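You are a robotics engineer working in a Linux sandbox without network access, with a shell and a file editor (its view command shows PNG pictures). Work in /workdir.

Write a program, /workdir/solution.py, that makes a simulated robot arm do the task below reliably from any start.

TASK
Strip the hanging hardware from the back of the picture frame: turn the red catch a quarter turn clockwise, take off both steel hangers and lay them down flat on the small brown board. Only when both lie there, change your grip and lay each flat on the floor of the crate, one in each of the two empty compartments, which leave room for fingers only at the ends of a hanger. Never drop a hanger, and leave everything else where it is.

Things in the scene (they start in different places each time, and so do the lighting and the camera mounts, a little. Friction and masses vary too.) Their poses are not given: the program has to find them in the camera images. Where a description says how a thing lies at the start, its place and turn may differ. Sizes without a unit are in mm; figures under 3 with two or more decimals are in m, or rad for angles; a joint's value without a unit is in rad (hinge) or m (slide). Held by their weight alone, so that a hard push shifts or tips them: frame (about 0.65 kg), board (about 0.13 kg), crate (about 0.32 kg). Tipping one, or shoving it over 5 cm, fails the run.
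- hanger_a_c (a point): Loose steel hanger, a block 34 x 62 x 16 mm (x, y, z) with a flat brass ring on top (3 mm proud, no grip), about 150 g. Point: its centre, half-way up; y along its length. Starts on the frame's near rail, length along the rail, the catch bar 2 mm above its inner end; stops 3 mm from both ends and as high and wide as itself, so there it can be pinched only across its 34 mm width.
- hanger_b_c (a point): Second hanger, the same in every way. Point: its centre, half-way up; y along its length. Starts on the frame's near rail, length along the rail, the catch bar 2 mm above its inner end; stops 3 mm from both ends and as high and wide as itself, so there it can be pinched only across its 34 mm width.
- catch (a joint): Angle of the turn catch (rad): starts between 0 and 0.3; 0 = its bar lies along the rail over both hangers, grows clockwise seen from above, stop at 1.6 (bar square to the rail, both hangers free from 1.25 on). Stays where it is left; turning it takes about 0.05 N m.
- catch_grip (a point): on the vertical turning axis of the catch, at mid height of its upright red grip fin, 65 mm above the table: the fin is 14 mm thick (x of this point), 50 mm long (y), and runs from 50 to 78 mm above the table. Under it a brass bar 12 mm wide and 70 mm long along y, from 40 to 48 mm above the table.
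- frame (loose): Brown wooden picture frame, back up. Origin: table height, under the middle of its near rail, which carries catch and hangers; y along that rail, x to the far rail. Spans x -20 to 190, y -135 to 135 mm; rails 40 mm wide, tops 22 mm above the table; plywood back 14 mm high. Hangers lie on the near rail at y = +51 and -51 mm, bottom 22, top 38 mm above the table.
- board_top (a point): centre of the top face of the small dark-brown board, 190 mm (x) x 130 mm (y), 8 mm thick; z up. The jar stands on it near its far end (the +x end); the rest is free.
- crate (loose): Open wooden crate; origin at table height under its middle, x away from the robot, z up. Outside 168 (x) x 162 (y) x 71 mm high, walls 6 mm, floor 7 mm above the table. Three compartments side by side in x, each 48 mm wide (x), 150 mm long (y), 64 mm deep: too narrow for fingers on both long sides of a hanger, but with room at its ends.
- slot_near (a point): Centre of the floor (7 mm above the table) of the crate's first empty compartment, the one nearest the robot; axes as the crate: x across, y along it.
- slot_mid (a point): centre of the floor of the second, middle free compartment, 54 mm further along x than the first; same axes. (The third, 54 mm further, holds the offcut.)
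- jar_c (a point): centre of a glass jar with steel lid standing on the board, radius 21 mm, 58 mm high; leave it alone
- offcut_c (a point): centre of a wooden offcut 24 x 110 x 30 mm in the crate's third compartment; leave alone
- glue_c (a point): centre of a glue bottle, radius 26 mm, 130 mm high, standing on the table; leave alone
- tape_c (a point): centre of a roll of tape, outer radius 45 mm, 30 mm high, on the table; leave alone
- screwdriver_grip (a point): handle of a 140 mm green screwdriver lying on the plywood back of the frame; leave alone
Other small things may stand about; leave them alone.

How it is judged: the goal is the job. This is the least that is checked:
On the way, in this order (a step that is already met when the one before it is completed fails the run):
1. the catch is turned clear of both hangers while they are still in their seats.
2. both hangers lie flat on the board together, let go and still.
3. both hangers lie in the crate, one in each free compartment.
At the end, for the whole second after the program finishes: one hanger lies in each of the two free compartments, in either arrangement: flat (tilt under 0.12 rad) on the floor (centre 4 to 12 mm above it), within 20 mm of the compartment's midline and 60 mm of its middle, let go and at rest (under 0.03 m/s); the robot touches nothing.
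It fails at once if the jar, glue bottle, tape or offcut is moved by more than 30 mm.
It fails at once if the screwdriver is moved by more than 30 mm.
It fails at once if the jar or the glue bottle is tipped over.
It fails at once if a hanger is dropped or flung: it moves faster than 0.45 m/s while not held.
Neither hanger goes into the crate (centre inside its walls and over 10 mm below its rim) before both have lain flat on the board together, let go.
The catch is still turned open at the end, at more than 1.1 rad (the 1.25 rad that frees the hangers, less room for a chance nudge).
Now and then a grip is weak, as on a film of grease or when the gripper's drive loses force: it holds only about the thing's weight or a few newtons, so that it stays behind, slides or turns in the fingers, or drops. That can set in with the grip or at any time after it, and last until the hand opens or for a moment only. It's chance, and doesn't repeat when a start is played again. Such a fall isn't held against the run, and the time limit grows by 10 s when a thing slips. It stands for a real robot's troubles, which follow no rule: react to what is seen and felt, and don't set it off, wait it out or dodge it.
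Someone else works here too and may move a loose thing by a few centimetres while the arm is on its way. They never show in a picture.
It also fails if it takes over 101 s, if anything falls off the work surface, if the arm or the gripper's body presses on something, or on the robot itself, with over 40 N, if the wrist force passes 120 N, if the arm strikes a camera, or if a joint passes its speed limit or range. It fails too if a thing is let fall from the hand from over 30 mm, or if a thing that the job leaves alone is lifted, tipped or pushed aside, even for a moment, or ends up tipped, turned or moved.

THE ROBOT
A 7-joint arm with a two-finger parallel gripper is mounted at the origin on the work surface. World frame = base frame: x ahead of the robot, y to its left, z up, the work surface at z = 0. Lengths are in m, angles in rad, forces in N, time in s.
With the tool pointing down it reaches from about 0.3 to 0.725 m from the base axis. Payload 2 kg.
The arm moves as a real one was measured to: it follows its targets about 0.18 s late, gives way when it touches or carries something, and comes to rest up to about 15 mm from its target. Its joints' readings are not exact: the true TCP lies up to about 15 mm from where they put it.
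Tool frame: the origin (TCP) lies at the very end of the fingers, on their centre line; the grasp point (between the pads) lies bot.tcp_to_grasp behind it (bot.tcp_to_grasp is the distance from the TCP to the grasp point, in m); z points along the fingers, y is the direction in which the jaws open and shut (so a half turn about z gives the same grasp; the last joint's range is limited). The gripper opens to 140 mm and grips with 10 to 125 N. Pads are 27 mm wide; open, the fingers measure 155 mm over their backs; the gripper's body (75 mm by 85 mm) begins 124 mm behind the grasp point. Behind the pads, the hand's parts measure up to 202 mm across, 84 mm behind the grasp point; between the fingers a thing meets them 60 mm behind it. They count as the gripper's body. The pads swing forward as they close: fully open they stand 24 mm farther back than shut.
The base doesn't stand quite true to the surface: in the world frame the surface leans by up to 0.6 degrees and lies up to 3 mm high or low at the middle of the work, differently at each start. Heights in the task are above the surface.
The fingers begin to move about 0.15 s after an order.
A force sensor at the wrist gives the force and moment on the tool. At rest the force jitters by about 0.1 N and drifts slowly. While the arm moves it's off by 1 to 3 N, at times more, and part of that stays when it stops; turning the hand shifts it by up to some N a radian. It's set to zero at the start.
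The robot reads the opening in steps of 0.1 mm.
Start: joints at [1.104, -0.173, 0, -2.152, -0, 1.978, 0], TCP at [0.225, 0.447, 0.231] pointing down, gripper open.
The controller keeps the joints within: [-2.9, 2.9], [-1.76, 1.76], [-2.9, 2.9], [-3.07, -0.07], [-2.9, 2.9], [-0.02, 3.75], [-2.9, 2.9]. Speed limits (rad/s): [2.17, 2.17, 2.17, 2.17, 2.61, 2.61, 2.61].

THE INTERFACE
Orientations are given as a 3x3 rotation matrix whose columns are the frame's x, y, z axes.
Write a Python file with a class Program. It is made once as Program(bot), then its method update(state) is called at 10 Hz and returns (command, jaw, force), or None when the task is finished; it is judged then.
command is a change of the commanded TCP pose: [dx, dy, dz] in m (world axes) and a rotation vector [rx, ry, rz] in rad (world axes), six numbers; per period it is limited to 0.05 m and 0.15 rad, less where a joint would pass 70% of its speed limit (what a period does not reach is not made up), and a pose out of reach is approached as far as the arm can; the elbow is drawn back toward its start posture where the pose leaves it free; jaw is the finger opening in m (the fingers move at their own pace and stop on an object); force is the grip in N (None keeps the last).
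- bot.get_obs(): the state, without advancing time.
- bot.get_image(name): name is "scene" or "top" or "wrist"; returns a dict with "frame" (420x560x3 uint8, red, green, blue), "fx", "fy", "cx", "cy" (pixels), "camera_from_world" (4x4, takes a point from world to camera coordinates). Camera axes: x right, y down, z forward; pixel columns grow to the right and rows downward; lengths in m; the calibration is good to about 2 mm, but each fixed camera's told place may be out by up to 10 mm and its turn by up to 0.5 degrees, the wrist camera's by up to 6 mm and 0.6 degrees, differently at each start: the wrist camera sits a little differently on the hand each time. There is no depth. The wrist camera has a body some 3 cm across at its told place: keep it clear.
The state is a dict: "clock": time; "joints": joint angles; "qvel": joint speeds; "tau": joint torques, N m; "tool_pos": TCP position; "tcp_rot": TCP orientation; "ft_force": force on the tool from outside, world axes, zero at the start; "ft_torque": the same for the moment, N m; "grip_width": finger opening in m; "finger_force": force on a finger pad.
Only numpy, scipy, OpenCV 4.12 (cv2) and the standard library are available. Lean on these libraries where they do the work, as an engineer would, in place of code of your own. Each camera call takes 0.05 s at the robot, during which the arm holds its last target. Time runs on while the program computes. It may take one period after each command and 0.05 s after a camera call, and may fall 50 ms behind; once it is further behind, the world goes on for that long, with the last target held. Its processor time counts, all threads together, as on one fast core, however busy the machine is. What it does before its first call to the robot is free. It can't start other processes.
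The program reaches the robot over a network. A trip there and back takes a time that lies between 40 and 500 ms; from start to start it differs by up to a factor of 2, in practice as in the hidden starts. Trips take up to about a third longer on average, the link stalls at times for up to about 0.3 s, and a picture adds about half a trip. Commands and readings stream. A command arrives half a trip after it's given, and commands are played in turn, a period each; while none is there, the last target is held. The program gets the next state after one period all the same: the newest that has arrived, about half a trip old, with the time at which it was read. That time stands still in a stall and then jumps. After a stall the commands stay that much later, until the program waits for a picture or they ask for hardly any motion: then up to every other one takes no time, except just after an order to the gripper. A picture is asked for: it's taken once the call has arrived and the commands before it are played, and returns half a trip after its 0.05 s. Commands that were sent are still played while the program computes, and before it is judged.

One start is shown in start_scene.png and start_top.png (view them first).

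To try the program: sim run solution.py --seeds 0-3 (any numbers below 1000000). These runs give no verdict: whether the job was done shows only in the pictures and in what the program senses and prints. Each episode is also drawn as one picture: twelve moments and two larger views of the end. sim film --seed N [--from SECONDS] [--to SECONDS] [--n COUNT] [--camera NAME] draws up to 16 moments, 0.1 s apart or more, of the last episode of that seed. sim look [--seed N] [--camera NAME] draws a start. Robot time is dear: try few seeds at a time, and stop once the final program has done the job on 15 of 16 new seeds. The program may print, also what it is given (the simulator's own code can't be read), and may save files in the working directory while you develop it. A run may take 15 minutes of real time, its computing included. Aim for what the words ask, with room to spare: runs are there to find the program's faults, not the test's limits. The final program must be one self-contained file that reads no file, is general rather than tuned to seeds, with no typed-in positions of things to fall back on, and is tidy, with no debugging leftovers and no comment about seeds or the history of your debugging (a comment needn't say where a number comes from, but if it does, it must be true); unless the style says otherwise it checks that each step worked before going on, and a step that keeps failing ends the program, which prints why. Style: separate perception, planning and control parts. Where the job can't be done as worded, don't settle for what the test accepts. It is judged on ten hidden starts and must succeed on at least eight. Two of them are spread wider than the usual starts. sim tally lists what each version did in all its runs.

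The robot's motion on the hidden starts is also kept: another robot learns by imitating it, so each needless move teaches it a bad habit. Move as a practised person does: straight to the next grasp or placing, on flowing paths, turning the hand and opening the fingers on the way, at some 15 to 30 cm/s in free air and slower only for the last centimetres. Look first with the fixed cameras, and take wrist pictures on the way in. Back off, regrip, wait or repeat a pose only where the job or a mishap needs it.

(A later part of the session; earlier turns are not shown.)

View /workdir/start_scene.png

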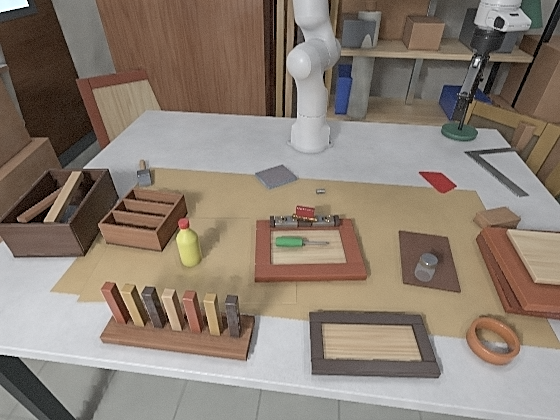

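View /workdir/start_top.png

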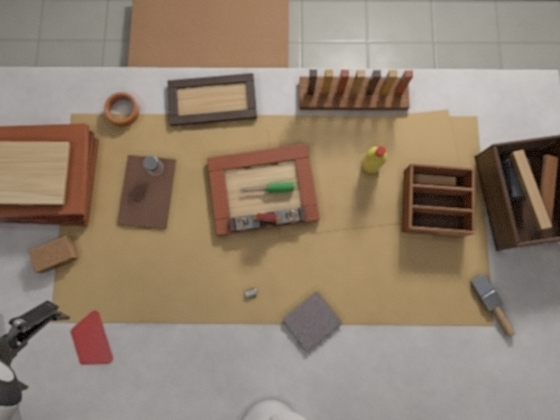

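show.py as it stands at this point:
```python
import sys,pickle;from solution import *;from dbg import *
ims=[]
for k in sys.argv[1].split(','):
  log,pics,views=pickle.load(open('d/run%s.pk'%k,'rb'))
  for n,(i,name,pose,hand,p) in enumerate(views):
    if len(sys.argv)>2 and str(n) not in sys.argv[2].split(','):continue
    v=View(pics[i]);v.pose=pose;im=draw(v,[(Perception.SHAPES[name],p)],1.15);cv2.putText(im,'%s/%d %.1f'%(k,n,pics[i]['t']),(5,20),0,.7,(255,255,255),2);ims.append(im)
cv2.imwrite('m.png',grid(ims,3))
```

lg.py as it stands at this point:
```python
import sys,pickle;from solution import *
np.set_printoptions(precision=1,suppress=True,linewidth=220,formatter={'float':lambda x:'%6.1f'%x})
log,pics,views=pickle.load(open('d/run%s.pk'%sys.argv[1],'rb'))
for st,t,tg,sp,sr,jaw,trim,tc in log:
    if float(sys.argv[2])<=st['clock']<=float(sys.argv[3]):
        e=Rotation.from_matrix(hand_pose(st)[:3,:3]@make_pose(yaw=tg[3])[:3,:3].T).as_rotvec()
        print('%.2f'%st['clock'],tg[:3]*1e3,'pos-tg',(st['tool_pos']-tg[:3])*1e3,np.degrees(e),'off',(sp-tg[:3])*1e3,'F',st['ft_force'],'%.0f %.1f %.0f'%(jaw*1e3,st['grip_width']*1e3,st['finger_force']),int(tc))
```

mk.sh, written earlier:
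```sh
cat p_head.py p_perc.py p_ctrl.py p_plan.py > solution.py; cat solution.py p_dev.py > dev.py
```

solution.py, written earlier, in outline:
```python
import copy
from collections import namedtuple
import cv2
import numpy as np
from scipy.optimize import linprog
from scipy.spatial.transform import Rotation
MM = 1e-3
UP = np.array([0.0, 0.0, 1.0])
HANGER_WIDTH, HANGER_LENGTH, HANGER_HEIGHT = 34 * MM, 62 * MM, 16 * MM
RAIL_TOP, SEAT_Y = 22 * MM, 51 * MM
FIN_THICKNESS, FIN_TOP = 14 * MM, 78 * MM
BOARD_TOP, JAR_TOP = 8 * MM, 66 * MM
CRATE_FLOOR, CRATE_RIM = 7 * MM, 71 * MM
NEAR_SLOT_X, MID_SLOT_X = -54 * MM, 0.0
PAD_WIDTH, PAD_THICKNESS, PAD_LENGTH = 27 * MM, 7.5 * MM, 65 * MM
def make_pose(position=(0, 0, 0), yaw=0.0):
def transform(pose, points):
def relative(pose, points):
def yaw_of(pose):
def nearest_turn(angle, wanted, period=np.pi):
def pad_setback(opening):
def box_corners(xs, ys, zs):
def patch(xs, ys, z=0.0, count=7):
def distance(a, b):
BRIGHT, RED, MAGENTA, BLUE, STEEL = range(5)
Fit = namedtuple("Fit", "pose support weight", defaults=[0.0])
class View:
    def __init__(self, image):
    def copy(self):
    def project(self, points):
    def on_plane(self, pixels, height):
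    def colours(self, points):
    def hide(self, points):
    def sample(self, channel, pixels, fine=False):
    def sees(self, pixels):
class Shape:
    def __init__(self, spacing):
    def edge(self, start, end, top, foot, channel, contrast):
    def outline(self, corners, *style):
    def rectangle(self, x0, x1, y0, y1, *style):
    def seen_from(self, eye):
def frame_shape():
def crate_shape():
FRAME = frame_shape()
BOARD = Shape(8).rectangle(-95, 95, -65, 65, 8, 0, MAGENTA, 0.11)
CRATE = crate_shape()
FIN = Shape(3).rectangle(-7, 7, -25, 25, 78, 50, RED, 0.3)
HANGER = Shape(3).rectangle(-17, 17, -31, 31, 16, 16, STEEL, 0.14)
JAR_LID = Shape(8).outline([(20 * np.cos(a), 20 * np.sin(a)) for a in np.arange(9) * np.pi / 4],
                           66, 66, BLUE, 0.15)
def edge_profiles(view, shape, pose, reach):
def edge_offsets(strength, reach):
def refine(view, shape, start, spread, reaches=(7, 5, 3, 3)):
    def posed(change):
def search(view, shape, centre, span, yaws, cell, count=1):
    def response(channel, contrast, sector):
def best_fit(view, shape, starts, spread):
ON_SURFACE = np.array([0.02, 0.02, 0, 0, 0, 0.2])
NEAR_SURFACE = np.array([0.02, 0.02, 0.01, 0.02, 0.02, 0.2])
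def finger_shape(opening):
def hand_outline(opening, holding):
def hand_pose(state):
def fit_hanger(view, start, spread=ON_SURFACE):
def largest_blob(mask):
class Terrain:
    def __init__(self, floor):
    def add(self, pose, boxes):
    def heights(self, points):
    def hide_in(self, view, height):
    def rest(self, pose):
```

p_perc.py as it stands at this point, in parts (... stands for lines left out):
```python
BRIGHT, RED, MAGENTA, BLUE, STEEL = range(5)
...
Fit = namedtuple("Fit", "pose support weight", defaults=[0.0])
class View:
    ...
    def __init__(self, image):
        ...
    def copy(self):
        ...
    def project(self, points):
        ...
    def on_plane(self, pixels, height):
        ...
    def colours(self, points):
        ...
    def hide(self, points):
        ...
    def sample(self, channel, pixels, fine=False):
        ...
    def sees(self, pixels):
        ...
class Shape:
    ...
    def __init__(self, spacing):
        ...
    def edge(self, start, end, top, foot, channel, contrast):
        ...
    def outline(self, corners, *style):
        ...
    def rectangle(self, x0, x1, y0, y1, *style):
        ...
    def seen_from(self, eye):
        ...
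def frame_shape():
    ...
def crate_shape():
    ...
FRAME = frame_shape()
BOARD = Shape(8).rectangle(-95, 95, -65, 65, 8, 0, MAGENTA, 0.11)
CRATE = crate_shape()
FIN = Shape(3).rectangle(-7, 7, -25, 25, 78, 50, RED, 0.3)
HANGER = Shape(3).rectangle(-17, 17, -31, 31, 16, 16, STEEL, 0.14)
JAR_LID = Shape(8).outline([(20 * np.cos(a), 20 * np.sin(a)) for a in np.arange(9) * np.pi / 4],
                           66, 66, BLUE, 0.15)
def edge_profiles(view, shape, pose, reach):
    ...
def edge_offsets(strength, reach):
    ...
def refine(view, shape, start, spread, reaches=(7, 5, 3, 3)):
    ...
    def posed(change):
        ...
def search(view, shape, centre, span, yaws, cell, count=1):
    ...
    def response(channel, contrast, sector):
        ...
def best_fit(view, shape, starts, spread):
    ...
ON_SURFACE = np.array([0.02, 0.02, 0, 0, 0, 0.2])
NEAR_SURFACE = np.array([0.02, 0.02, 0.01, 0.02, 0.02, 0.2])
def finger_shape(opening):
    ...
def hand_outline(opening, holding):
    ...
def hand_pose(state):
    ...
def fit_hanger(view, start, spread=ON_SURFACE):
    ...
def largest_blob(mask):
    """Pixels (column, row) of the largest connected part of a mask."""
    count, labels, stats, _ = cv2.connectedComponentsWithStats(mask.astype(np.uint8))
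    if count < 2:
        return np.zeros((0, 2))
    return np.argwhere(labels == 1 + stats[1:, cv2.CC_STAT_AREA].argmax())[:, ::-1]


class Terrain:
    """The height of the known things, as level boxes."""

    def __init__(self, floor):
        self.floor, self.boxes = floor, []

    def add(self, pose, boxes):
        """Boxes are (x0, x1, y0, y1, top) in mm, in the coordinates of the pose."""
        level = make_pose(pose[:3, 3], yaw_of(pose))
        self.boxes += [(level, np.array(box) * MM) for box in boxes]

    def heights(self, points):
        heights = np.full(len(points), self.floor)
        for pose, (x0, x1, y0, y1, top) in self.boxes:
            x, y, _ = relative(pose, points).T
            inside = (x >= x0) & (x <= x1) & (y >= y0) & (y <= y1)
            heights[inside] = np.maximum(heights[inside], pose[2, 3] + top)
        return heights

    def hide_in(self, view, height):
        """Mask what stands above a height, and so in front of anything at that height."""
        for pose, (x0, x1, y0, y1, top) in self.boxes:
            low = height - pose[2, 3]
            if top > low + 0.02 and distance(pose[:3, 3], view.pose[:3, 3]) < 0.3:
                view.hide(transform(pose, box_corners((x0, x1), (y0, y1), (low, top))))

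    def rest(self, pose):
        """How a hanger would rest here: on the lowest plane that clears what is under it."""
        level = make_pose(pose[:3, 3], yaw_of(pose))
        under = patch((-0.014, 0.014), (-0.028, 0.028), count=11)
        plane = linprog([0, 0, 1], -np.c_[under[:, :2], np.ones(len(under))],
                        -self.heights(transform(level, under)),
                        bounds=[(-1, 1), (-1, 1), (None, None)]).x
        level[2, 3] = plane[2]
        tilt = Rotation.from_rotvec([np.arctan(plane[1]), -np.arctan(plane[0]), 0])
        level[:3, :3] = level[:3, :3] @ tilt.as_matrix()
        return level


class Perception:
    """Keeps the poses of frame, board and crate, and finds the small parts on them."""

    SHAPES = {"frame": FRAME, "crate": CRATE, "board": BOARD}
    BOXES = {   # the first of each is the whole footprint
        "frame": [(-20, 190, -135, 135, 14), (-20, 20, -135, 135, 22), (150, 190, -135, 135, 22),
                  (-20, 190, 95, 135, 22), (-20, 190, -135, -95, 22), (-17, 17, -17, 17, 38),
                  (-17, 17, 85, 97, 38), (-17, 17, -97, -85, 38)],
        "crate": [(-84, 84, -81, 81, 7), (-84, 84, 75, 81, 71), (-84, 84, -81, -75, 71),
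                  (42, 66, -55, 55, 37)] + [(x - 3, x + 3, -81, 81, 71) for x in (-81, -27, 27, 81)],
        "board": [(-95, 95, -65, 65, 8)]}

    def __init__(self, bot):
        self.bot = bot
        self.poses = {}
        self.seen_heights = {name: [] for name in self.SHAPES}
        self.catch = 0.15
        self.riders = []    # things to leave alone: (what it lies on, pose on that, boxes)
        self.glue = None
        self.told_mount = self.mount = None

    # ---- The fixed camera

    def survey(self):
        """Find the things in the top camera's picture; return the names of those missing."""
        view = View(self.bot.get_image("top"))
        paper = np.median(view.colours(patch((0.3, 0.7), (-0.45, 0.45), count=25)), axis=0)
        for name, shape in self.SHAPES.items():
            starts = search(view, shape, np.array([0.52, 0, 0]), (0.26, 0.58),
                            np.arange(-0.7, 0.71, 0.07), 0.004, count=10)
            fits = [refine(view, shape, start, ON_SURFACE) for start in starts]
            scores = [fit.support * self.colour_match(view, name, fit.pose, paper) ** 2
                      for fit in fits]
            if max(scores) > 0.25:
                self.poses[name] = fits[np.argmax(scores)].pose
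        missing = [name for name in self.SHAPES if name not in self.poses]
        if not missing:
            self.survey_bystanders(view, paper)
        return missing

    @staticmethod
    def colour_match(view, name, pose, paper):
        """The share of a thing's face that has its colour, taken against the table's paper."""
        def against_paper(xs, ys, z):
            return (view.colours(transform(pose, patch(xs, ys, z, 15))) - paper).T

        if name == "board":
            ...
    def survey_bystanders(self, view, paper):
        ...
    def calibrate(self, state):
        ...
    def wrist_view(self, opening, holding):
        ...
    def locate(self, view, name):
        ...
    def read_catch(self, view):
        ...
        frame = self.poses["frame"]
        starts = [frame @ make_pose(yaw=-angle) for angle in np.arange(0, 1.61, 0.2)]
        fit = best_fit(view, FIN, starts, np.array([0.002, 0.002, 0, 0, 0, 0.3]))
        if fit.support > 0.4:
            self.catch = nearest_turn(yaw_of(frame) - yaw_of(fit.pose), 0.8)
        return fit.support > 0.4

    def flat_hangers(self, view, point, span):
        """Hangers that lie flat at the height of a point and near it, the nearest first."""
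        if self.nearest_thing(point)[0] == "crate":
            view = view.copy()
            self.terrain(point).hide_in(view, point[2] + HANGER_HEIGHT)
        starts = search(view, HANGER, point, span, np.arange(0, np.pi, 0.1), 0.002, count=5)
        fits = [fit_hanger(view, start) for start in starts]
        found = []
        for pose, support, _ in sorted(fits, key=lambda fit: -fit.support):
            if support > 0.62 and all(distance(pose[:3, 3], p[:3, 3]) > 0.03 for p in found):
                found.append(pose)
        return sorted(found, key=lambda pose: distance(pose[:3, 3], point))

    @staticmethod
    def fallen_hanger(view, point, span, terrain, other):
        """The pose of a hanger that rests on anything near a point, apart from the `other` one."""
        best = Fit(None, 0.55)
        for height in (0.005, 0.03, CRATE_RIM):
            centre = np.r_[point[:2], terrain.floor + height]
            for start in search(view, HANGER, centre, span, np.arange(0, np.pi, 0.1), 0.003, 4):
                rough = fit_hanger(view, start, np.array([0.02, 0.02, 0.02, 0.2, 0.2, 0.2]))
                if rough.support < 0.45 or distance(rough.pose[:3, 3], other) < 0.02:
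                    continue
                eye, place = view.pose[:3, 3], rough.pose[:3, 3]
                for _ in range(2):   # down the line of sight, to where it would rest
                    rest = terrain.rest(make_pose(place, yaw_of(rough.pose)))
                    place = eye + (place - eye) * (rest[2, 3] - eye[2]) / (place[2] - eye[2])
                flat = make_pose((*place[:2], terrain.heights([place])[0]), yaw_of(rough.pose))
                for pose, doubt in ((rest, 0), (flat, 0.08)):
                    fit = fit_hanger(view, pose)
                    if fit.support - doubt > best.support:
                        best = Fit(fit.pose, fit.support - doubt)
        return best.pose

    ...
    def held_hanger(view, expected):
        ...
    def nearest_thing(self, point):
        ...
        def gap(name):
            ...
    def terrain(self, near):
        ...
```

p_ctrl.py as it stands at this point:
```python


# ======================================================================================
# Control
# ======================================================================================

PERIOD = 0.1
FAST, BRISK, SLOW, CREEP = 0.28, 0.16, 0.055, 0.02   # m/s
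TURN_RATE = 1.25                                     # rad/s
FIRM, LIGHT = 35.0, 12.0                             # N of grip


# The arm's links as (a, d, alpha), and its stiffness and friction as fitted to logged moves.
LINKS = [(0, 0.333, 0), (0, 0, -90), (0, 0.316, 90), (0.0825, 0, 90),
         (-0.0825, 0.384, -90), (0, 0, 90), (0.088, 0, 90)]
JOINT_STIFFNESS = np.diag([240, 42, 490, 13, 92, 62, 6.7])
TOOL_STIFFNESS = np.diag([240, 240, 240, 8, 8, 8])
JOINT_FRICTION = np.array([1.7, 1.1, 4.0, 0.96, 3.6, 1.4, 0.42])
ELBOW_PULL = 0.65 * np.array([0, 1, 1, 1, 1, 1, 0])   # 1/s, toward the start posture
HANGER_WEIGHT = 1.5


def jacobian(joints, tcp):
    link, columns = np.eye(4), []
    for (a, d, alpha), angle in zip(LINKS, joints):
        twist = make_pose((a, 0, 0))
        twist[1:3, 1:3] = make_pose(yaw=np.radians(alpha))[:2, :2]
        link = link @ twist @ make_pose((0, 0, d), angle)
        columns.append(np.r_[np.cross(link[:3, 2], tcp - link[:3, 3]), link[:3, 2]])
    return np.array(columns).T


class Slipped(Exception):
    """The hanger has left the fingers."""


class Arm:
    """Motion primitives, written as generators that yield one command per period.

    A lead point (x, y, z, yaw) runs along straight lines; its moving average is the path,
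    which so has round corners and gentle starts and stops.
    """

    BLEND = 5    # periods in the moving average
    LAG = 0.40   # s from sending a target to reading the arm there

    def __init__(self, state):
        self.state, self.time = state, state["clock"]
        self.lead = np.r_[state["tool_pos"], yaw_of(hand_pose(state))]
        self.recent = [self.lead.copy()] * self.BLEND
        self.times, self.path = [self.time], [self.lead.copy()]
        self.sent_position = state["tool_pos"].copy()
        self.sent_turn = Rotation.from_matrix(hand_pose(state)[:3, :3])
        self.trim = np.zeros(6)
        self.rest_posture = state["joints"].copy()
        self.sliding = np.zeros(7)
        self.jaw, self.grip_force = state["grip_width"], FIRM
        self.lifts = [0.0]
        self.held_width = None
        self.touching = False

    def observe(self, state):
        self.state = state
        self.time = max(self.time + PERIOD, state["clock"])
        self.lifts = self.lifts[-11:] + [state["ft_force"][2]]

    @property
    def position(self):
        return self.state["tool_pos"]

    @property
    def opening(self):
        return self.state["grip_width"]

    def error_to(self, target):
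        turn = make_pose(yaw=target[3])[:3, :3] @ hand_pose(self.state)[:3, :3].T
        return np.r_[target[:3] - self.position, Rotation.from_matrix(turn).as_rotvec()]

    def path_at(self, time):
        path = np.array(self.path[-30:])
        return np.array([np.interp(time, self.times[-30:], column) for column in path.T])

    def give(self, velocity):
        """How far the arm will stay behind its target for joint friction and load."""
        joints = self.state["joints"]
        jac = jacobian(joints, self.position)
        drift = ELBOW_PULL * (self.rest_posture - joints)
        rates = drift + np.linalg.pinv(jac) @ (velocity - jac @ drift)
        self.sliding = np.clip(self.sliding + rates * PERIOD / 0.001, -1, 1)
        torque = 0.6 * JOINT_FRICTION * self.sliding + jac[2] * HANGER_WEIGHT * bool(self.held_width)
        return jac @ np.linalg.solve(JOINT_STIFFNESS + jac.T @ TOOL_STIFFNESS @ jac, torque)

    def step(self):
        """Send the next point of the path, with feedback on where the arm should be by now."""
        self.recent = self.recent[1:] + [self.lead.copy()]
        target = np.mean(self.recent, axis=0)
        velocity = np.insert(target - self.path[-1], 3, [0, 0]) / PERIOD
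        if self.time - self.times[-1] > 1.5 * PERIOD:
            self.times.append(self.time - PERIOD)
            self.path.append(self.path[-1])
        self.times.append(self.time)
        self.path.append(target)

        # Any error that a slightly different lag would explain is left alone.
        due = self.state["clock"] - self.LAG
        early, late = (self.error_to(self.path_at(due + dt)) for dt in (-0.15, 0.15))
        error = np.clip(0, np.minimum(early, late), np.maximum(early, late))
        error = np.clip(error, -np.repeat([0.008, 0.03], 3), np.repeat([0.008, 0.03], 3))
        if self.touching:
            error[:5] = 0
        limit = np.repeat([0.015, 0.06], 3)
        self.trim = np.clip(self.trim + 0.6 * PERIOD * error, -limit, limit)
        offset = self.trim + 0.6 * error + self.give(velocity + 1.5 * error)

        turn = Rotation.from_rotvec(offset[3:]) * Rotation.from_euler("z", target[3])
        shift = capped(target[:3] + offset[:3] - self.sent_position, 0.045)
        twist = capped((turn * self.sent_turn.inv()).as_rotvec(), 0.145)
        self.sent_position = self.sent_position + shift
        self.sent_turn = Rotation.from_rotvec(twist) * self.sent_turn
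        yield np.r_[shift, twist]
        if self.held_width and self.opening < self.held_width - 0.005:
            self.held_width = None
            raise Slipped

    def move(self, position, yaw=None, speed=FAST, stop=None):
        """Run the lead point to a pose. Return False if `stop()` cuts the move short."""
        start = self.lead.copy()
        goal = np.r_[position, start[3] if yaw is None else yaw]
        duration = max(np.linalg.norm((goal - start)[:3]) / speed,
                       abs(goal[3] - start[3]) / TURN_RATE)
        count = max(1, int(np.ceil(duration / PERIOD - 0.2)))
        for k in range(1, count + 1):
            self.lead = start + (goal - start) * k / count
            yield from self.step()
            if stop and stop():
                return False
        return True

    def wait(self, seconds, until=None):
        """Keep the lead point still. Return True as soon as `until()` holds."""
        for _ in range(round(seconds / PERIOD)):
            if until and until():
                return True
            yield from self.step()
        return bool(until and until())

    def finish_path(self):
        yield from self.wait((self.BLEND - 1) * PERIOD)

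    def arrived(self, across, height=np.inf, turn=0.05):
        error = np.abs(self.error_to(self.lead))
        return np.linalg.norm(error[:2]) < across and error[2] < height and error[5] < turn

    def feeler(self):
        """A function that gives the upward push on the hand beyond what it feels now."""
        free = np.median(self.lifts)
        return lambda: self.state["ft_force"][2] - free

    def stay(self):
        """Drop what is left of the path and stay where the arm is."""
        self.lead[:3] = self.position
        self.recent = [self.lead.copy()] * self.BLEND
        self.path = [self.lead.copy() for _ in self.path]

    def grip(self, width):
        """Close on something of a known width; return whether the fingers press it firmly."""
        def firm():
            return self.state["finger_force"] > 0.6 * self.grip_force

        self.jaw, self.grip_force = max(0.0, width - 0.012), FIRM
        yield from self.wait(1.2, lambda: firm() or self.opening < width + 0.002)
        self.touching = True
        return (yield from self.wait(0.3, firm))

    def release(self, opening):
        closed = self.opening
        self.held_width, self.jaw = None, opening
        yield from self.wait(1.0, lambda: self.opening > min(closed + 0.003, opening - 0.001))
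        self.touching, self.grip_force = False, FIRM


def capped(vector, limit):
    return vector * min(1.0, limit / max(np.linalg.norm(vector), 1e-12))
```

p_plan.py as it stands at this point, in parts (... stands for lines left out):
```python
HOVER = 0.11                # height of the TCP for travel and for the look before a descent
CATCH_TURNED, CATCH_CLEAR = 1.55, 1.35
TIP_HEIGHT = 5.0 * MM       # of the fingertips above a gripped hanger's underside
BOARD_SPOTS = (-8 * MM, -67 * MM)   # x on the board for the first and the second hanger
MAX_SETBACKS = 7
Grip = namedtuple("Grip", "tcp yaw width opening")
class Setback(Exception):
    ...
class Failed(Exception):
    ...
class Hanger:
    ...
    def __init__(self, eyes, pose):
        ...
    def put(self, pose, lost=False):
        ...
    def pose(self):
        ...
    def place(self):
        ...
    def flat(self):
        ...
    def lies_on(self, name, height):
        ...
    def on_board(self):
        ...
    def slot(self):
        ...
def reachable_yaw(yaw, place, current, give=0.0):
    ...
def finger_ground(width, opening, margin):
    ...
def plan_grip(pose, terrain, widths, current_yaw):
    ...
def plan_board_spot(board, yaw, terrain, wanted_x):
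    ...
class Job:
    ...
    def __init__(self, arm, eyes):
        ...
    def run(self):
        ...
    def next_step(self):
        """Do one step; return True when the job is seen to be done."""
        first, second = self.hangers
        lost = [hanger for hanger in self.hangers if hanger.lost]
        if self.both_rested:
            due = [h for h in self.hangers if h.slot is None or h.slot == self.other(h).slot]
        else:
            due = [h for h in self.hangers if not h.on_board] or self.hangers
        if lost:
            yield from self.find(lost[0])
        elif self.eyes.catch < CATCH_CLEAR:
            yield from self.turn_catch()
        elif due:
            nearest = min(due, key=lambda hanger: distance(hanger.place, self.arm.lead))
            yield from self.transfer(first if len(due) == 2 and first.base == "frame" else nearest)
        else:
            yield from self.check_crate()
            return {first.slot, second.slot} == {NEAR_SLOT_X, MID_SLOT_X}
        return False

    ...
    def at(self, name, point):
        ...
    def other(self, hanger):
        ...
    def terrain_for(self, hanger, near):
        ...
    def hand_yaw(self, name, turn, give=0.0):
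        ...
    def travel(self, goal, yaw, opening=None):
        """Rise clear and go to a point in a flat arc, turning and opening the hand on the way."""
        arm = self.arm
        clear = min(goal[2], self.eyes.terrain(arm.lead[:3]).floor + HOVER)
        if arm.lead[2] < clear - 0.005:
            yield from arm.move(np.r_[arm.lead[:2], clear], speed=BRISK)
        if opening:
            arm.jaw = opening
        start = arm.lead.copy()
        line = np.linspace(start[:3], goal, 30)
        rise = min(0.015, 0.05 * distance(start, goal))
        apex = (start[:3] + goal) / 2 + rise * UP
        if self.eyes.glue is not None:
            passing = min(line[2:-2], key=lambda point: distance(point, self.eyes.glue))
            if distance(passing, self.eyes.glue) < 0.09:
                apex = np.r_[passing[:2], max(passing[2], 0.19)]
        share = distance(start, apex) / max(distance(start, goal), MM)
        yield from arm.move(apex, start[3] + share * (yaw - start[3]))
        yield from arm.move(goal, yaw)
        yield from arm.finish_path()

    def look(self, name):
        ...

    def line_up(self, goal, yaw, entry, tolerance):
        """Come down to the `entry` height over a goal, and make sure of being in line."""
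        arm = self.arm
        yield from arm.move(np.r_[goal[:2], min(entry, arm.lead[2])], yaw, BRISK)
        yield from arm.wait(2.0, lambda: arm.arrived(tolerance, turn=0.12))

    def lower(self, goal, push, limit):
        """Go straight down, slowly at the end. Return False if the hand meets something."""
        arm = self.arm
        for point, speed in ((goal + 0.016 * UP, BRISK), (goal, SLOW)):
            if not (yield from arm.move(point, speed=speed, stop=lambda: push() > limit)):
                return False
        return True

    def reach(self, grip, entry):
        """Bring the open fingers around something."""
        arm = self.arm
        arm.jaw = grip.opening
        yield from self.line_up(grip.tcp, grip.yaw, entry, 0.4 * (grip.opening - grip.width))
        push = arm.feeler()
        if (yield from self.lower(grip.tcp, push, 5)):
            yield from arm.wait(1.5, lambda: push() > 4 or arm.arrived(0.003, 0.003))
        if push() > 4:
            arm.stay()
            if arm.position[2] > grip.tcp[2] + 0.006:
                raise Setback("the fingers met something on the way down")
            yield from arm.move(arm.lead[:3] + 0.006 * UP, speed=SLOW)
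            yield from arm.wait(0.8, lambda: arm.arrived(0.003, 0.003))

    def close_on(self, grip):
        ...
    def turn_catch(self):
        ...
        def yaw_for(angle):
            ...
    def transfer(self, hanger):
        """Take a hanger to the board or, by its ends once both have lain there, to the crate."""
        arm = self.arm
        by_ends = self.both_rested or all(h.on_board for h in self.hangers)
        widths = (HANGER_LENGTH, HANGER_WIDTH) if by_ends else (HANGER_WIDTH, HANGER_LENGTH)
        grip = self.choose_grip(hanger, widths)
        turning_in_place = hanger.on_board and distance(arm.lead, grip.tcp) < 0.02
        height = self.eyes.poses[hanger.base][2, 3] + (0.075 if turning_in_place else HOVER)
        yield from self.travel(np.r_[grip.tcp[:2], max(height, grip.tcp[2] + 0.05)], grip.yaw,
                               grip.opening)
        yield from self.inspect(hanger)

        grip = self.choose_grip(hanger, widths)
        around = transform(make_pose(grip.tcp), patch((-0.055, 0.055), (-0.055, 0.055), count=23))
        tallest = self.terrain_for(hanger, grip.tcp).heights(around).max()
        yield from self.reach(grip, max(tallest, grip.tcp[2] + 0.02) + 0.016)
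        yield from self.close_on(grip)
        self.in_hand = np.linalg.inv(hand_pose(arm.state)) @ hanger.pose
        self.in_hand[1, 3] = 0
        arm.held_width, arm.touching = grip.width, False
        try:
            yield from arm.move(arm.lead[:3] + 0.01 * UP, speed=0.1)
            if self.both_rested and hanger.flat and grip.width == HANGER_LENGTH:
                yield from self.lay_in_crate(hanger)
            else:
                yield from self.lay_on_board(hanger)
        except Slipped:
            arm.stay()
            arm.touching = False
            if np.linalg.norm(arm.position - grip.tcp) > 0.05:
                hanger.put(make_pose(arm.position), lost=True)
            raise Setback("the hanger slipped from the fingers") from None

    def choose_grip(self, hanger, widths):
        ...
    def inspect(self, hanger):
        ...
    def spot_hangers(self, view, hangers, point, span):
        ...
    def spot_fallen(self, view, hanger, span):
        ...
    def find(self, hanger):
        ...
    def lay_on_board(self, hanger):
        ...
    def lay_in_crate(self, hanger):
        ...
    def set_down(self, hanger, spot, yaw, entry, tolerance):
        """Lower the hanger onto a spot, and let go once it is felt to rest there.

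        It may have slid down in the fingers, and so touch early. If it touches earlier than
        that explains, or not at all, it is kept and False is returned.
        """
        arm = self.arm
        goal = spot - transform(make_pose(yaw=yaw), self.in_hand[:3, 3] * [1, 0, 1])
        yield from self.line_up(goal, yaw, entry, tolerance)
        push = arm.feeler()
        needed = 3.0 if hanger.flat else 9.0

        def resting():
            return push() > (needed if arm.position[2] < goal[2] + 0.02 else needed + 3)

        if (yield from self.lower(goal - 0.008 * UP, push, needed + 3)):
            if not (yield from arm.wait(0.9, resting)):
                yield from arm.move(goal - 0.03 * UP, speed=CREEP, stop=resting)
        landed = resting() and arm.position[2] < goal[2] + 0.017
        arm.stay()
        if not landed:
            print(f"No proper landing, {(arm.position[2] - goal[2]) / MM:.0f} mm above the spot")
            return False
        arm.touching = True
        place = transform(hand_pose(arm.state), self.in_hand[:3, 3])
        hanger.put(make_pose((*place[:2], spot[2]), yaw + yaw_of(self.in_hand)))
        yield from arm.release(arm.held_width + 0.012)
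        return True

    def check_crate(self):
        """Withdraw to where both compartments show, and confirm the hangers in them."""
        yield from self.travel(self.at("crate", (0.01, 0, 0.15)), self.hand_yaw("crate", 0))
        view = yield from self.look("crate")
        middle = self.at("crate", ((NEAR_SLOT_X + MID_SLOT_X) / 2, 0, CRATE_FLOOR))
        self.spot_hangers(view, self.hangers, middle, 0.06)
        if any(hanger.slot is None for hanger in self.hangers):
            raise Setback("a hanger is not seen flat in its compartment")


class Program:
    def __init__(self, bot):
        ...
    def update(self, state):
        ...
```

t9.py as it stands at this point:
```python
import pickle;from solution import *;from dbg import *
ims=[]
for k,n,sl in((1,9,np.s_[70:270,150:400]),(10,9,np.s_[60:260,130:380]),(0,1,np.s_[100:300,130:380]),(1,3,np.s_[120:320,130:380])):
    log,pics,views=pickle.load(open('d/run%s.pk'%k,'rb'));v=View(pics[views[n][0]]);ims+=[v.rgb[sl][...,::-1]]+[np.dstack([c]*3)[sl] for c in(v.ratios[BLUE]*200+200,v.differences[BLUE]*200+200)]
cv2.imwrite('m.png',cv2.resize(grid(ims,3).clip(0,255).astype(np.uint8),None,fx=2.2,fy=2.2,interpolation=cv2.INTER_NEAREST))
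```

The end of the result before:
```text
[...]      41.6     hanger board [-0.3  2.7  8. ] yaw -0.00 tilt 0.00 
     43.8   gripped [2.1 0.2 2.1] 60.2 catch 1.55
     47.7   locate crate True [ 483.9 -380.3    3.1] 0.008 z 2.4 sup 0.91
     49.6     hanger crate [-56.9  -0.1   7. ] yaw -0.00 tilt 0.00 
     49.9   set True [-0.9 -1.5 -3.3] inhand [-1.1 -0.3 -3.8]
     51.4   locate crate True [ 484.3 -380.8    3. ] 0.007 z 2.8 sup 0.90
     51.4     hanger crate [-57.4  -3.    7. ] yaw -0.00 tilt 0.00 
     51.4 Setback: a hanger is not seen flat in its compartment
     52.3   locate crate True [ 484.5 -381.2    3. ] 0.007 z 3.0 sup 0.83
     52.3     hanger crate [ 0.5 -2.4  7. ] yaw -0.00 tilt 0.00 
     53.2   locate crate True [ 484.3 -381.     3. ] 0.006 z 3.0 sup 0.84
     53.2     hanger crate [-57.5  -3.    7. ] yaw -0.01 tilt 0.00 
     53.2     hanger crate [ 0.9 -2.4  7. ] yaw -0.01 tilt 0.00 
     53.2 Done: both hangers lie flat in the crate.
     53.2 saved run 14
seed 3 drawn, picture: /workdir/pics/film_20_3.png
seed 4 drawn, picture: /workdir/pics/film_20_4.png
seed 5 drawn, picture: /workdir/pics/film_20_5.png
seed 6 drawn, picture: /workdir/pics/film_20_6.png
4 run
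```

```bash
cd /workdir; python3 show.py 13,14 6,8,9; python3 lg.py 13 42.3 46.2 | cut -c1-170
```

View /workdir/m.png

```text
42.35 [ 378.5 -288.3  117.1] pos-tg [   2.5  115.2    5.1] [   0.4   -1.1    0.0] off [  -0.7  -12.4    2.5] F [   0.0    0.9   -2.3] 50 60.2 38 0
42.44 [ 378.7 -288.3  115.0] pos-tg [  -1.4   89.9    6.6] [   0.3   -1.0    0.0] off [   2.0  -13.3    0.9] F [  -0.7    0.4   -2.8] 50 60.2 38 0
42.99 [ 379.2 -288.3  110.7] pos-tg [  -6.4  -11.9    5.5] [  -0.7    0.3   -0.1] off [   0.8   -0.5   -1.8] F [   0.6   -0.5   -1.4] 50 60.2 38 0
43.10 [ 379.6 -288.4  106.5] pos-tg [  -5.7  -12.6    9.2] [  -0.7    0.5    0.1] off [   0.4    0.0   -1.7] F [   0.0   -0.2   -1.3] 50 60.2 38 0
43.20 [ 380.1 -288.4  102.2] pos-tg [  -5.0  -11.5   13.1] [  -0.6    0.5    0.1] off [   0.0    0.5   -1.5] F [   0.3   -0.0   -1.4] 50 60.2 38 0
43.30 [ 380.5 -288.5   98.0] pos-tg [  -4.2   -8.8   16.3] [  -0.3    0.4    0.2] off [  -0.6    1.0   -1.3] F [   0.5   -0.9   -0.7] 50 60.2 38 0
43.41 [ 380.7 -288.5   95.8] pos-tg [  -2.8   -4.0   15.9] [   0.2    0.2    0.2] off [  -1.6   -1.0   -1.3] F [   0.1   -0.0   -1.2] 50 60.2 38 0
43.50 [ 380.7 -288.5   92.5] pos-tg [  -2.2   -1.5   16.0] [   0.4    0.1    0.2] off [  -1.8   -2.4   -1.3] F [   0.6    0.2   -1.0] 50 60.2 38 0
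43.61 [ 380.7 -288.5   85.9] pos-tg [  -2.5   -0.5   18.1] [   0.4    0.1    0.2] off [  -1.4   -3.1   -1.3] F [   0.3   -0.5   -1.2] 50 60.2 38 0
43.71 [ 380.7 -288.5   76.0] pos-tg [  -3.1   -0.7   24.1] [   0.2    0.1    0.2] off [  -0.7   -2.9   -1.3] F [   0.4   -0.1   -1.6] 50 60.2 38 0
43.80 [ 380.7 -288.5   62.8] pos-tg [  -3.6   -1.7   34.3] [   0.1    0.2    0.2] off [   0.0   -2.2   -1.2] F [   0.2    0.1   -1.3] 50 60.2 38 0
43.90 [ 380.7 -288.5   46.3] pos-tg [  -3.9   -3.0   47.6] [  -0.1    0.2    0.1] off [   0.6   -1.3   -1.2] F [   0.3    0.1   -0.5] 50 60.2 38 0
44.00 [ 380.7 -288.5   32.0] pos-tg [  -3.5   -3.7   57.1] [  -0.2    0.1    0.1] off [   0.5   -0.7   -1.2] F [   0.4   -0.4   -0.8] 50 60.2 38 0
44.11 [ 380.7 -288.5   19.9] pos-tg [  -2.6   -3.4   60.4] [  -0.1   -0.1    0.1] off [  -0.0   -0.7   -1.2] F [   0.3   -0.8    0.0] 50 60.2 38 0
44.19 [ 380.7 -288.5   10.1] pos-tg [  -1.8   -2.6   60.5] [   0.0   -0.2    0.1] off [  -0.6   -1.1   -1.2] F [  -0.2   -0.9    0.1] 50 60.2 38 0
44.30 [ 380.7 -288.5    3.6] pos-tg [  -1.1   -1.2   51.1] [   0.2   -0.2    0.1] off [  -1.2   -1.9   -1.2] F [   0.3   -0.8   -0.7] 50 60.2 38 0
44.39 [ 380.7 -288.5    0.4] pos-tg [  -1.4   -0.2   39.8] [   0.2   -0.1    0.2] off [  -1.2   -2.5   -1.2] F [  -0.0   -0.3   -1.8] 50 60.2 38 0
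44.51 [ 380.7 -288.5   -1.7] pos-tg [  -2.2    0.1   25.2] [   0.2    0.2    0.2] off [  -0.8   -2.8   -1.2] F [   0.3   -0.1   -2.0] 50 60.2 38 0
44.60 [ 380.7 -288.5   -2.8] pos-tg [  -2.9   -0.3   15.7] [   0.1    0.4    0.2] off [  -0.4   -2.5   -1.2] F [   0.4   -0.2   -1.2] 50 60.2 38 0
44.71 [ 377.3 -290.0    4.2] pos-tg [   0.0    0.0    0.0] [   0.0    0.5    0.2] off [  -6.2   -4.3   -2.4] F [  -7.0    6.9   37.7] 74 60.3 45 1
44.79 [ 377.3 -290.0    4.2] pos-tg [   1.8   -1.3    0.2] [  -0.1    0.2    0.1] off [  -6.3   -3.9   -1.6] F [   0.3   -0.1    1.2] 74 60.2 38 1
44.90 [ 377.3 -290.0    4.2] pos-tg [   2.8   -2.2    0.2] [  -0.2   -0.1   -0.0] off [  -6.5   -3.6   -0.9] F [  -0.4    0.4    3.8] 74 60.2 38 1
45.01 [ 377.3 -290.0    4.2] pos-tg [   2.8   -2.6    0.2] [  -0.2   -0.2   -0.1] off [  -6.6   -3.3   -0.2] F [   1.1   -0.4    0.0] 74 61.1 21 1
45.11 [ 377.3 -290.0    7.1] pos-tg [   0.7   -3.0   -3.6] [  -0.1   -0.0   -0.2] off [  -8.2    0.6    3.8] F [   0.3    0.0   -0.0] 74 73.9 0 0
45.20 [ 377.3 -290.0   13.0] pos-tg [  -1.1   -3.5  -10.1] [  -0.1    0.1   -0.2] off [  -6.5    0.5    4.4] F [  -0.0   -0.2    0.5] 74 74.0 0 0
45.30 [ 377.3 -290.0   21.8] pos-tg [  -2.0   -3.7  -19.3] [  -0.1    0.1   -0.2] off [  -4.2   -0.7    5.0] F [   0.3   -0.1   -0.2] 74 74.0 0 0
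45.39 [ 377.3 -290.0   33.5] pos-tg [  -1.9   -3.6  -31.1] [  -0.0    0.1   -0.1] off [  -2.2   -2.2    5.4] F [   0.1    0.1    0.1] 74 74.0 0 0
45.51 [ 377.3 -290.0   48.2] pos-tg [  -1.2   -2.6  -43.9] [  -0.0    0.1    0.1] off [  -2.6   -2.7    4.4] F [   0.3   -0.2   -0.6] 74 74.0 0 0
45.61 [ 377.3 -290.0   62.8] pos-tg [  -0.4   -1.3  -54.0] [   0.0    0.0    0.4] off [  -3.1   -3.5    4.5] F [   0.4   -0.0   -0.5] 74 74.0 0 0
45.70 [ 377.3 -290.0   77.5] pos-tg [   0.2   -0.3  -61.6] [   0.1   -0.0    0.6] off [  -3.7   -4.2    4.5] F [   0.3   -0.8   -1.3] 74 74.0 0 0
45.80 [ 380.5 -290.5   91.6] pos-tg [  -2.2    0.4  -64.8] [   0.1   -0.1    0.7] off [  -4.5   -4.4    4.6] F [   0.4    0.1   -1.1] 74 74.0 0 0
45.90 [ 386.8 -291.3  105.0] pos-tg [  -7.8    0.7  -64.7] [   0.2   -0.2    0.7] off [  -5.3   -4.3    4.7] F [   1.0   -0.2    0.5] 74 74.0 0 0
46.00 [ 396.4 -292.6  117.2] pos-tg [ -17.1    1.2  -61.8] [   0.2   -0.2    0.6] off [  -5.0   -4.0    4.8] F [   0.7   -0.3   -0.7] 74 74.0 0 0
46.09 [ 409.2 -294.4  128.1] pos-tg [ -29.7    2.3  -58.4] [   0.2   -0.3    0.4] off [   0.7   -0.9    0.0] F [   0.1    0.7    0.8] 74 74.0 0 0
46.19 [ 421.9 -296.1  136.1] pos-tg [ -41.0    3.7  -51.0] [   0.1   -0.4    0.3] off [   1.7    0.1    0.1] F [   0.5   -0.4   -0.1] 74 74.0 0 0
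```

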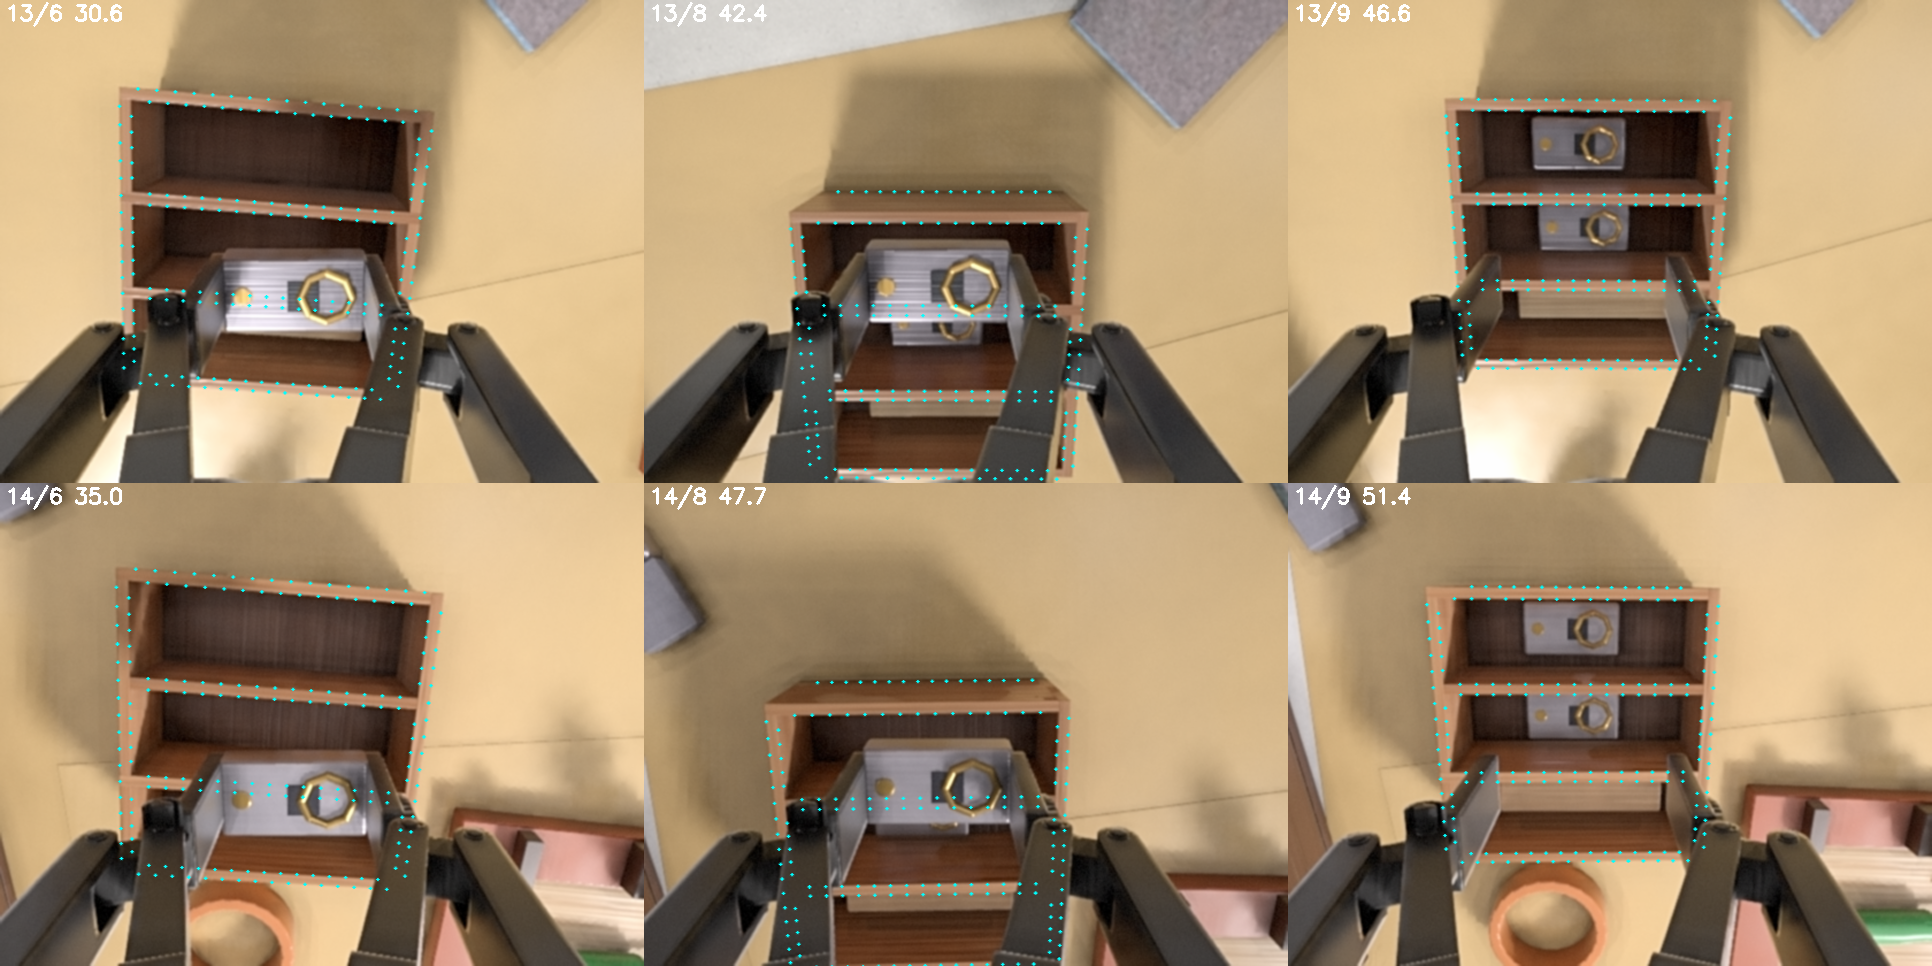

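```bash
cd /workdir; python3 - <<'E'
import re
s=open('p_perc.py').read()
a=s.index("    def hide_in");b=s.index("    def rest(self");s=s[:a]+s[b:]
s=s.replace('''    def flat_hangers(self, view, point, span):''','''    @staticmethod
    def flat_hangers(view, point, span):''').replace('''        if self.nearest_thing(point)[0] == "crate":
            view = view.copy()
            self.terrain(point).hide_in(view, point[2] + HANGER_HEIGHT)
''','')
s=s.replace('''    def rest(self, pose):
        """How a hanger would rest here: on the lowest plane that clears what is under it."""''','''    def rest(self, pose, inset):
        """How a hanger would rest here: on the lowest plane that clears what is under it.

        What lies within `inset` of its outline is taken to be beside it.
        """''').replace("under = patch((-0.014, 0.014), (-0.028, 0.028), count=11)","x, y = HANGER_WIDTH / 2 - inset, HANGER_LENGTH / 2 - inset\n        under = patch((-x, x), (-y, y), count=11)")
a=s.index("                eye, place = view.pose");b=s.index("        return best.pose")
s=s[:a]+'''                for inset, doubt in ((0.002, 0), (0.008, 0.05)):
                    eye, place = view.pose[:3, 3], rough.pose[:3, 3]
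                    for _ in range(2):   # along the line of sight, to where it would rest
                        rest = terrain.rest(make_pose(place, yaw_of(rough.pose)), inset)
                        place = eye + (place - eye) * (rest[2, 3] - eye[2]) / (place[2] - eye[2])
                    rest[:3, 3] = place
                    fit = fit_hanger(view, rest)
                    if fit.support - doubt > best.support:
                        best = Fit(fit.pose, fit.support - doubt)
'''+s[b:]
s=s.replace('''    @staticmethod
    def held_hanger''','''    def slot_is_filled(self, view, slot_x):
        """Whether steel of a hanger's size shows near the floor of a compartment."""
        grid = patch((slot_x - 0.022, slot_x + 0.022), (-0.07, 0.07), CRATE_FLOOR + HANGER_HEIGHT, 40)
        pixels = view.project(transform(self.poses["crate"], grid))[None]
        steel = ((view.sample(STEEL, pixels) > -0.16) & view.sees(pixels)).reshape(40, 40)
        length = np.mean(steel.mean(axis=0) > 0.25) * 0.14
        return steel.mean() * 0.044 * 0.14 > 0.4 * HANGER_WIDTH * HANGER_LENGTH and length > 0.045

    @staticmethod
    def held_hanger''')
open('p_perc.py','w').write(s)

s=open('p_ctrl.py').read()
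s=s.replace('''        if self.touching:
            error[:5] = 0
''','''        free = slice(5, 6) if self.touching else slice(0, 6)   # in contact, only the yaw is trimmed
''')
s=s.replace("self.trim = np.clip(self.trim + 0.6 * PERIOD * error, -limit, limit)","self.trim[free] = np.clip(self.trim + 0.6 * PERIOD * error, -limit, limit)[free]")
s=s.replace("        offset = self.trim + 0.6 * error + self.give(velocity + 1.5 * error)\n","        self.offset[free] = (self.trim + 0.6 * error + self.give(velocity + 1.5 * error))[free]\n")
s=s.replace("rotvec(offset[3:])","rotvec(self.offset[3:])").replace("+ offset[:3]","+ self.offset[:3]")
s=s.replace("        self.trim = np.zeros(6)\n","        self.trim, self.offset = np.zeros(6), np.zeros(6)\n")
s=s.replace('''    def stay(self):
        """Drop what is left of the path and stay where the arm is."""
        self.lead[:3] = self.position
''','''    def stay(self, axes=slice(2, 3)):
        """Drop what is left of the path and stay where the arm is, by default in height."""
        self.lead[axes] = self.position[axes]
''')
s=s.replace("FAST, BRISK, SLOW, CREEP = 0.28, 0.16, 0.055, 0.02 ","FAST, BRISK, SLOW, CREEP = 0.29, 0.17, 0.05, 0.02  ")
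open('p_ctrl.py','w').write(s)

s=open('p_plan.py').read()
s=s.replace('''        yield from arm.move(goal, yaw)
        yield from arm.finish_path()''','''        if distance(apex, goal) > 0.1:   # brake over the last stretch, or the arm overshoots
            yield from arm.move(goal + capped(apex - goal, 0.04), yaw)
        yield from arm.move(goal, yaw, FAST if distance(arm.lead, goal) > 0.05 else 0.5 * FAST)
        yield from arm.finish_path()''')
s=s.replace('''    def lower(self, goal, push, limit):''','''    def lower(self, goal, slow_stretch, push, limit):''').replace("goal + 0.016 * UP, BRISK","goal + slow_stretch * UP, BRISK")
s=s.replace("self.lower(grip.tcp, push, 5)","self.lower(grip.tcp, 0.016, push, 5)").replace("self.lower(goal - 0.008 * UP, push,","self.lower(goal - 0.008 * UP, 0.028, push,")
s=s.replace('''            arm.stay()
            arm.touching = False''','''            arm.stay(slice(0, 3))
            arm.touching = False''')
a=s.index('        middle = self.at("crate", ((NEAR');b=s.index("class Program")
s=s[:a]+'''        for hanger in self.hangers:
            if not self.eyes.slot_is_filled(view, hanger.slot):
                hanger.lost = True
                raise Setback("a hanger is not seen in its compartment")


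'''+s[b:]
s=s.replace("            return {first.slot, second.slot} == {NEAR_SLOT_X, MID_SLOT_X}","            return True").replace("        first, second = self.hangers\n","        first = self.hangers[0]\n")
open('p_plan.py','w').write(s)
E
cat > p_inj.py <<'E'
import random
_U=Program.update
def _u(s,st):
    r=_U(s,st)
    if not hasattr(s,'plan'):
        rnd=random.Random(int.from_bytes(os.urandom(4),'little'));s.plan={};s.n=0;s.t=None
        for k in rnd.sample(range(1,6),3): s.plan[k]=rnd.uniform(.5,4.6 if k>2 else 3.6)
    if r is None: return r
    if s.arm.held_width and s.t is None: s.n+=1;s.t=0
    if not s.arm.held_width: s.t=None
    if s.t is not None:
        s.t+=.1
        if s.n in s.plan and s.plan[s.n]<=s.t<s.plan[s.n]+.25:
            print('INJECT',np.round(st['tool_pos']*1e3));return r[0],s.arm.held_width+.002,r[2]
    return r
Program.update=_u
E
echo 'cat dev.py p_inj.py > inj.py' >> mk.sh; sh mk.sh; python3 - <<'E'
import pickle;from solution import *
for k in(1,10,11,12,13,14):
    log,pics,views=pickle.load(open('d/run%s.pk'%k,'rb'))
    for n in(6,9):
        i,name,pose,hand,p=views[n];v=View(pics[i]);v.pose=pose;e=Perception(None);e.poses[name]=p;print(k,n,[bool(e.slot_is_filled(v,x)) for x in(-.054,0)],end='; ')
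E
sim run inj.py --seeds 7-8 | grep -v "^ *0.0 \|locate"
```

```text
1 6 [True, True]; 1 9 [True, True]; 10 6 [False, False]; 10 9 [True, True]; 11 6 [False, True]; 11 9 [True, True]; 12 6 [False, False]; 12 9 [True, True]; 13 6 [False, False]; 13 9 [True, True]; 14 6 [False, False]; 14 9 [True, True]; seed 7: ran (51.13 s, 0.31 s of it while the program computed)
  peaks (forces smoothed over 0.04 s; joint_speed as a share of its limit): {'wrist_N': 8.94, 'joint_speed': 0.48}
  printed:
      4.8   gripped [ 0.1 -0.2 -0.6] 12.4 catch 0.29
      8.4     hanger frame [-1.5 51.2 22. ] yaw 0.01 tilt 0.00 
     10.1   gripped [ 1.7 -0.7 -0.1] 32.2 catch 1.55
     11.2 INJECT [507. 119.  98.]
     11.3 INJECT [503. 144. 102.]
     11.4 INJECT [501. 155. 104.]
     12.0     hanger board [-12.4 -34.7 100.9] yaw -0.21 tilt 0.00 LOST
     12.0 Setback: the hanger slipped from the fingers
     12.8     hanger board [ -10.6 -101.6   -0. ] yaw -1.13 tilt 0.00 
     14.6     hanger board [ -10.2 -105.3   -0. ] yaw -1.12 tilt 0.00 
     16.5   gripped [ 1.2 -0.2  0.3] 32.2 catch 1.55
     19.6 INJECT [486. 301.  37.]
     19.7 INJECT [486. 301.  28.]
     20.2     hanger board [-5.2  0.9  8. ] yaw 0.00 tilt 0.00 
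     20.5   set True [1.6 1.1 0.6] inhand [-0.9  0.  -4.7]
     22.9     hanger frame [  0.  -51.5  22. ] yaw 0.00 tilt 0.00 
     24.6   gripped [ 0.5 -0.4 -0.2] 32.2 catch 1.54
     26.9     hanger board [-3.3 -0.7  8. ] yaw 0.00 tilt 0.00 
     28.6     hanger board [-65.3   0.5   8. ] yaw 0.00 tilt 0.00 
     29.0   set True [ 2.   0.6 -0.6] inhand [ 0.3  0.  -4.2]
     31.2     hanger board [-64.7   1.1   8. ] yaw 0.01 tilt 0.00 
     31.2     hanger board [-4.1  0.2  8. ] yaw -0.00 tilt 0.00 
     32.9   gripped [0.9 1.4 0.5] 60.2 catch 1.54
     38.3     hanger crate [-0.9 -0.5  7. ] yaw 0.00 tilt 0.00 
     38.6   set True [ 1.  -0.6 -0.8] inhand [-1.4 -0.1 -2.2]
     42.0     hanger board [-3.2  0.2  8. ] yaw 0.01 tilt 0.00 
     44.1   gripped [ 1.2 -0.2  0.6] 60.2 catch 1.54
     47.2 INJECT [ 402. -201.  125.]
     47.3 INJECT [ 399. -227.  125.]
     47.4 INJECT [ 395. -256.  123.]
     48.1     hanger crate [-55.1  -1.5 122.9] yaw 0.17 tilt 0.00 LOST
     48.1 Setback: the hanger slipped from the fingers
     48.8     hanger crate [-54.9  22.5   7. ] yaw 0.01 tilt 0.00 
     49.6 Done: both hangers lie flat in the crate.
     49.6 saved run 15
seed 8: ran (58.2 s, 0.31 s of it while the program computed)
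  peaks (forces smoothed over 0.04 s; joint_speed as a share of its limit): {'wrist_N': 10.53, 'joint_speed': 0.53}
  printed:
      5.0   gripped [ 0.3 -1.4 -2.5] 12.5 catch 0.26
      8.9     hanger frame [ -1.8 -51.   22. ] yaw 0.01 tilt 0.00 
     10.8   gripped [ 1.3 -0.8 -0.1] 32.2 catch 1.53
     11.4 Setback: the hanger slipped from the fingers
     12.4     hanger frame [  2.1 -51.6  22. ] yaw 0.02 tilt 0.00 
     14.4   gripped [ 0.1 -0.3 -1. ] 32.2 catch 1.54
     16.0 INJECT [ 491. -241.  107.]
     16.1 INJECT [ 493. -269.  104.]
     16.2 INJECT [ 495. -290.  100.]
     16.7     hanger board [-0.4  1.7 95.9] yaw -0.06 tilt 0.00 LOST
     16.7 Setback: the hanger slipped from the fingers
     17.5     hanger board [15. 11.  8.] yaw 0.00 tilt 0.00 
     19.7     hanger frame [ 0.7 51.5 22. ] yaw 0.00 tilt 0.00 
     21.5   gripped [ 0.8  0.3 -1.5] 32.2 catch 1.54
     22.6 INJECT [463. -13.  91.]
     22.7 INJECT [460. -33.  96.]
     22.8 INJECT [458. -57.  98.]
     23.3     hanger frame [ -38.  -157.8  112.8] yaw -0.12 tilt 0.00 LOST
     23.3 Setback: the hanger slipped from the fingers
     24.0     hanger frame [-115.  -116.2   -0. ] yaw 0.62 tilt 0.00 
     26.7     hanger frame [-118.2 -116.    -0. ] yaw 0.62 tilt 0.00 
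     28.8   gripped [ 0.8 -1.   0.4] 32.0 catch 1.56
     30.6     hanger board [15.2 12.9  8. ] yaw -0.00 tilt 0.00 
     32.2     hanger board [-65.6  -1.2   8. ] yaw 0.00 tilt 0.00 
     32.5   set True [ 1.9 -1.4  1.6] inhand [-1.3  0.  -4.8]
     34.7     hanger board [15.4 11.2  8. ] yaw 0.00 tilt 0.00 
     34.7     hanger board [-63.6  -2.7   8. ] yaw -0.01 tilt 0.00 
     36.5   gripped [ 2.2 -2.7  1.3] 60.2 catch 1.56
     42.7     hanger crate [1.4 0.5 7. ] yaw -0.01 tilt 0.00 
     43.1   set True [ 2.   0.8 -1.6] inhand [ 1.   0.5 -2.9]
     46.8     hanger board [14.4 10.7  8. ] yaw 0.01 tilt 0.00 
     48.9   gripped [ 1.6 -2.3  1.4] 60.2 catch 1.56
     54.6     hanger crate [-53.1   1.8   7. ] yaw -0.00 tilt 0.00 
     55.0   set True [ 2.3  1.1 -1.5] inhand [-1.5  0.  -3. ]
     56.4 Done: both hangers lie flat in the crate.
     56.4 saved run 16
seed 7 drawn, picture: /workdir/pics/film_22_7.png
seed 8 drawn, picture: /workdir/pics/film_22_8.png
2 run
```

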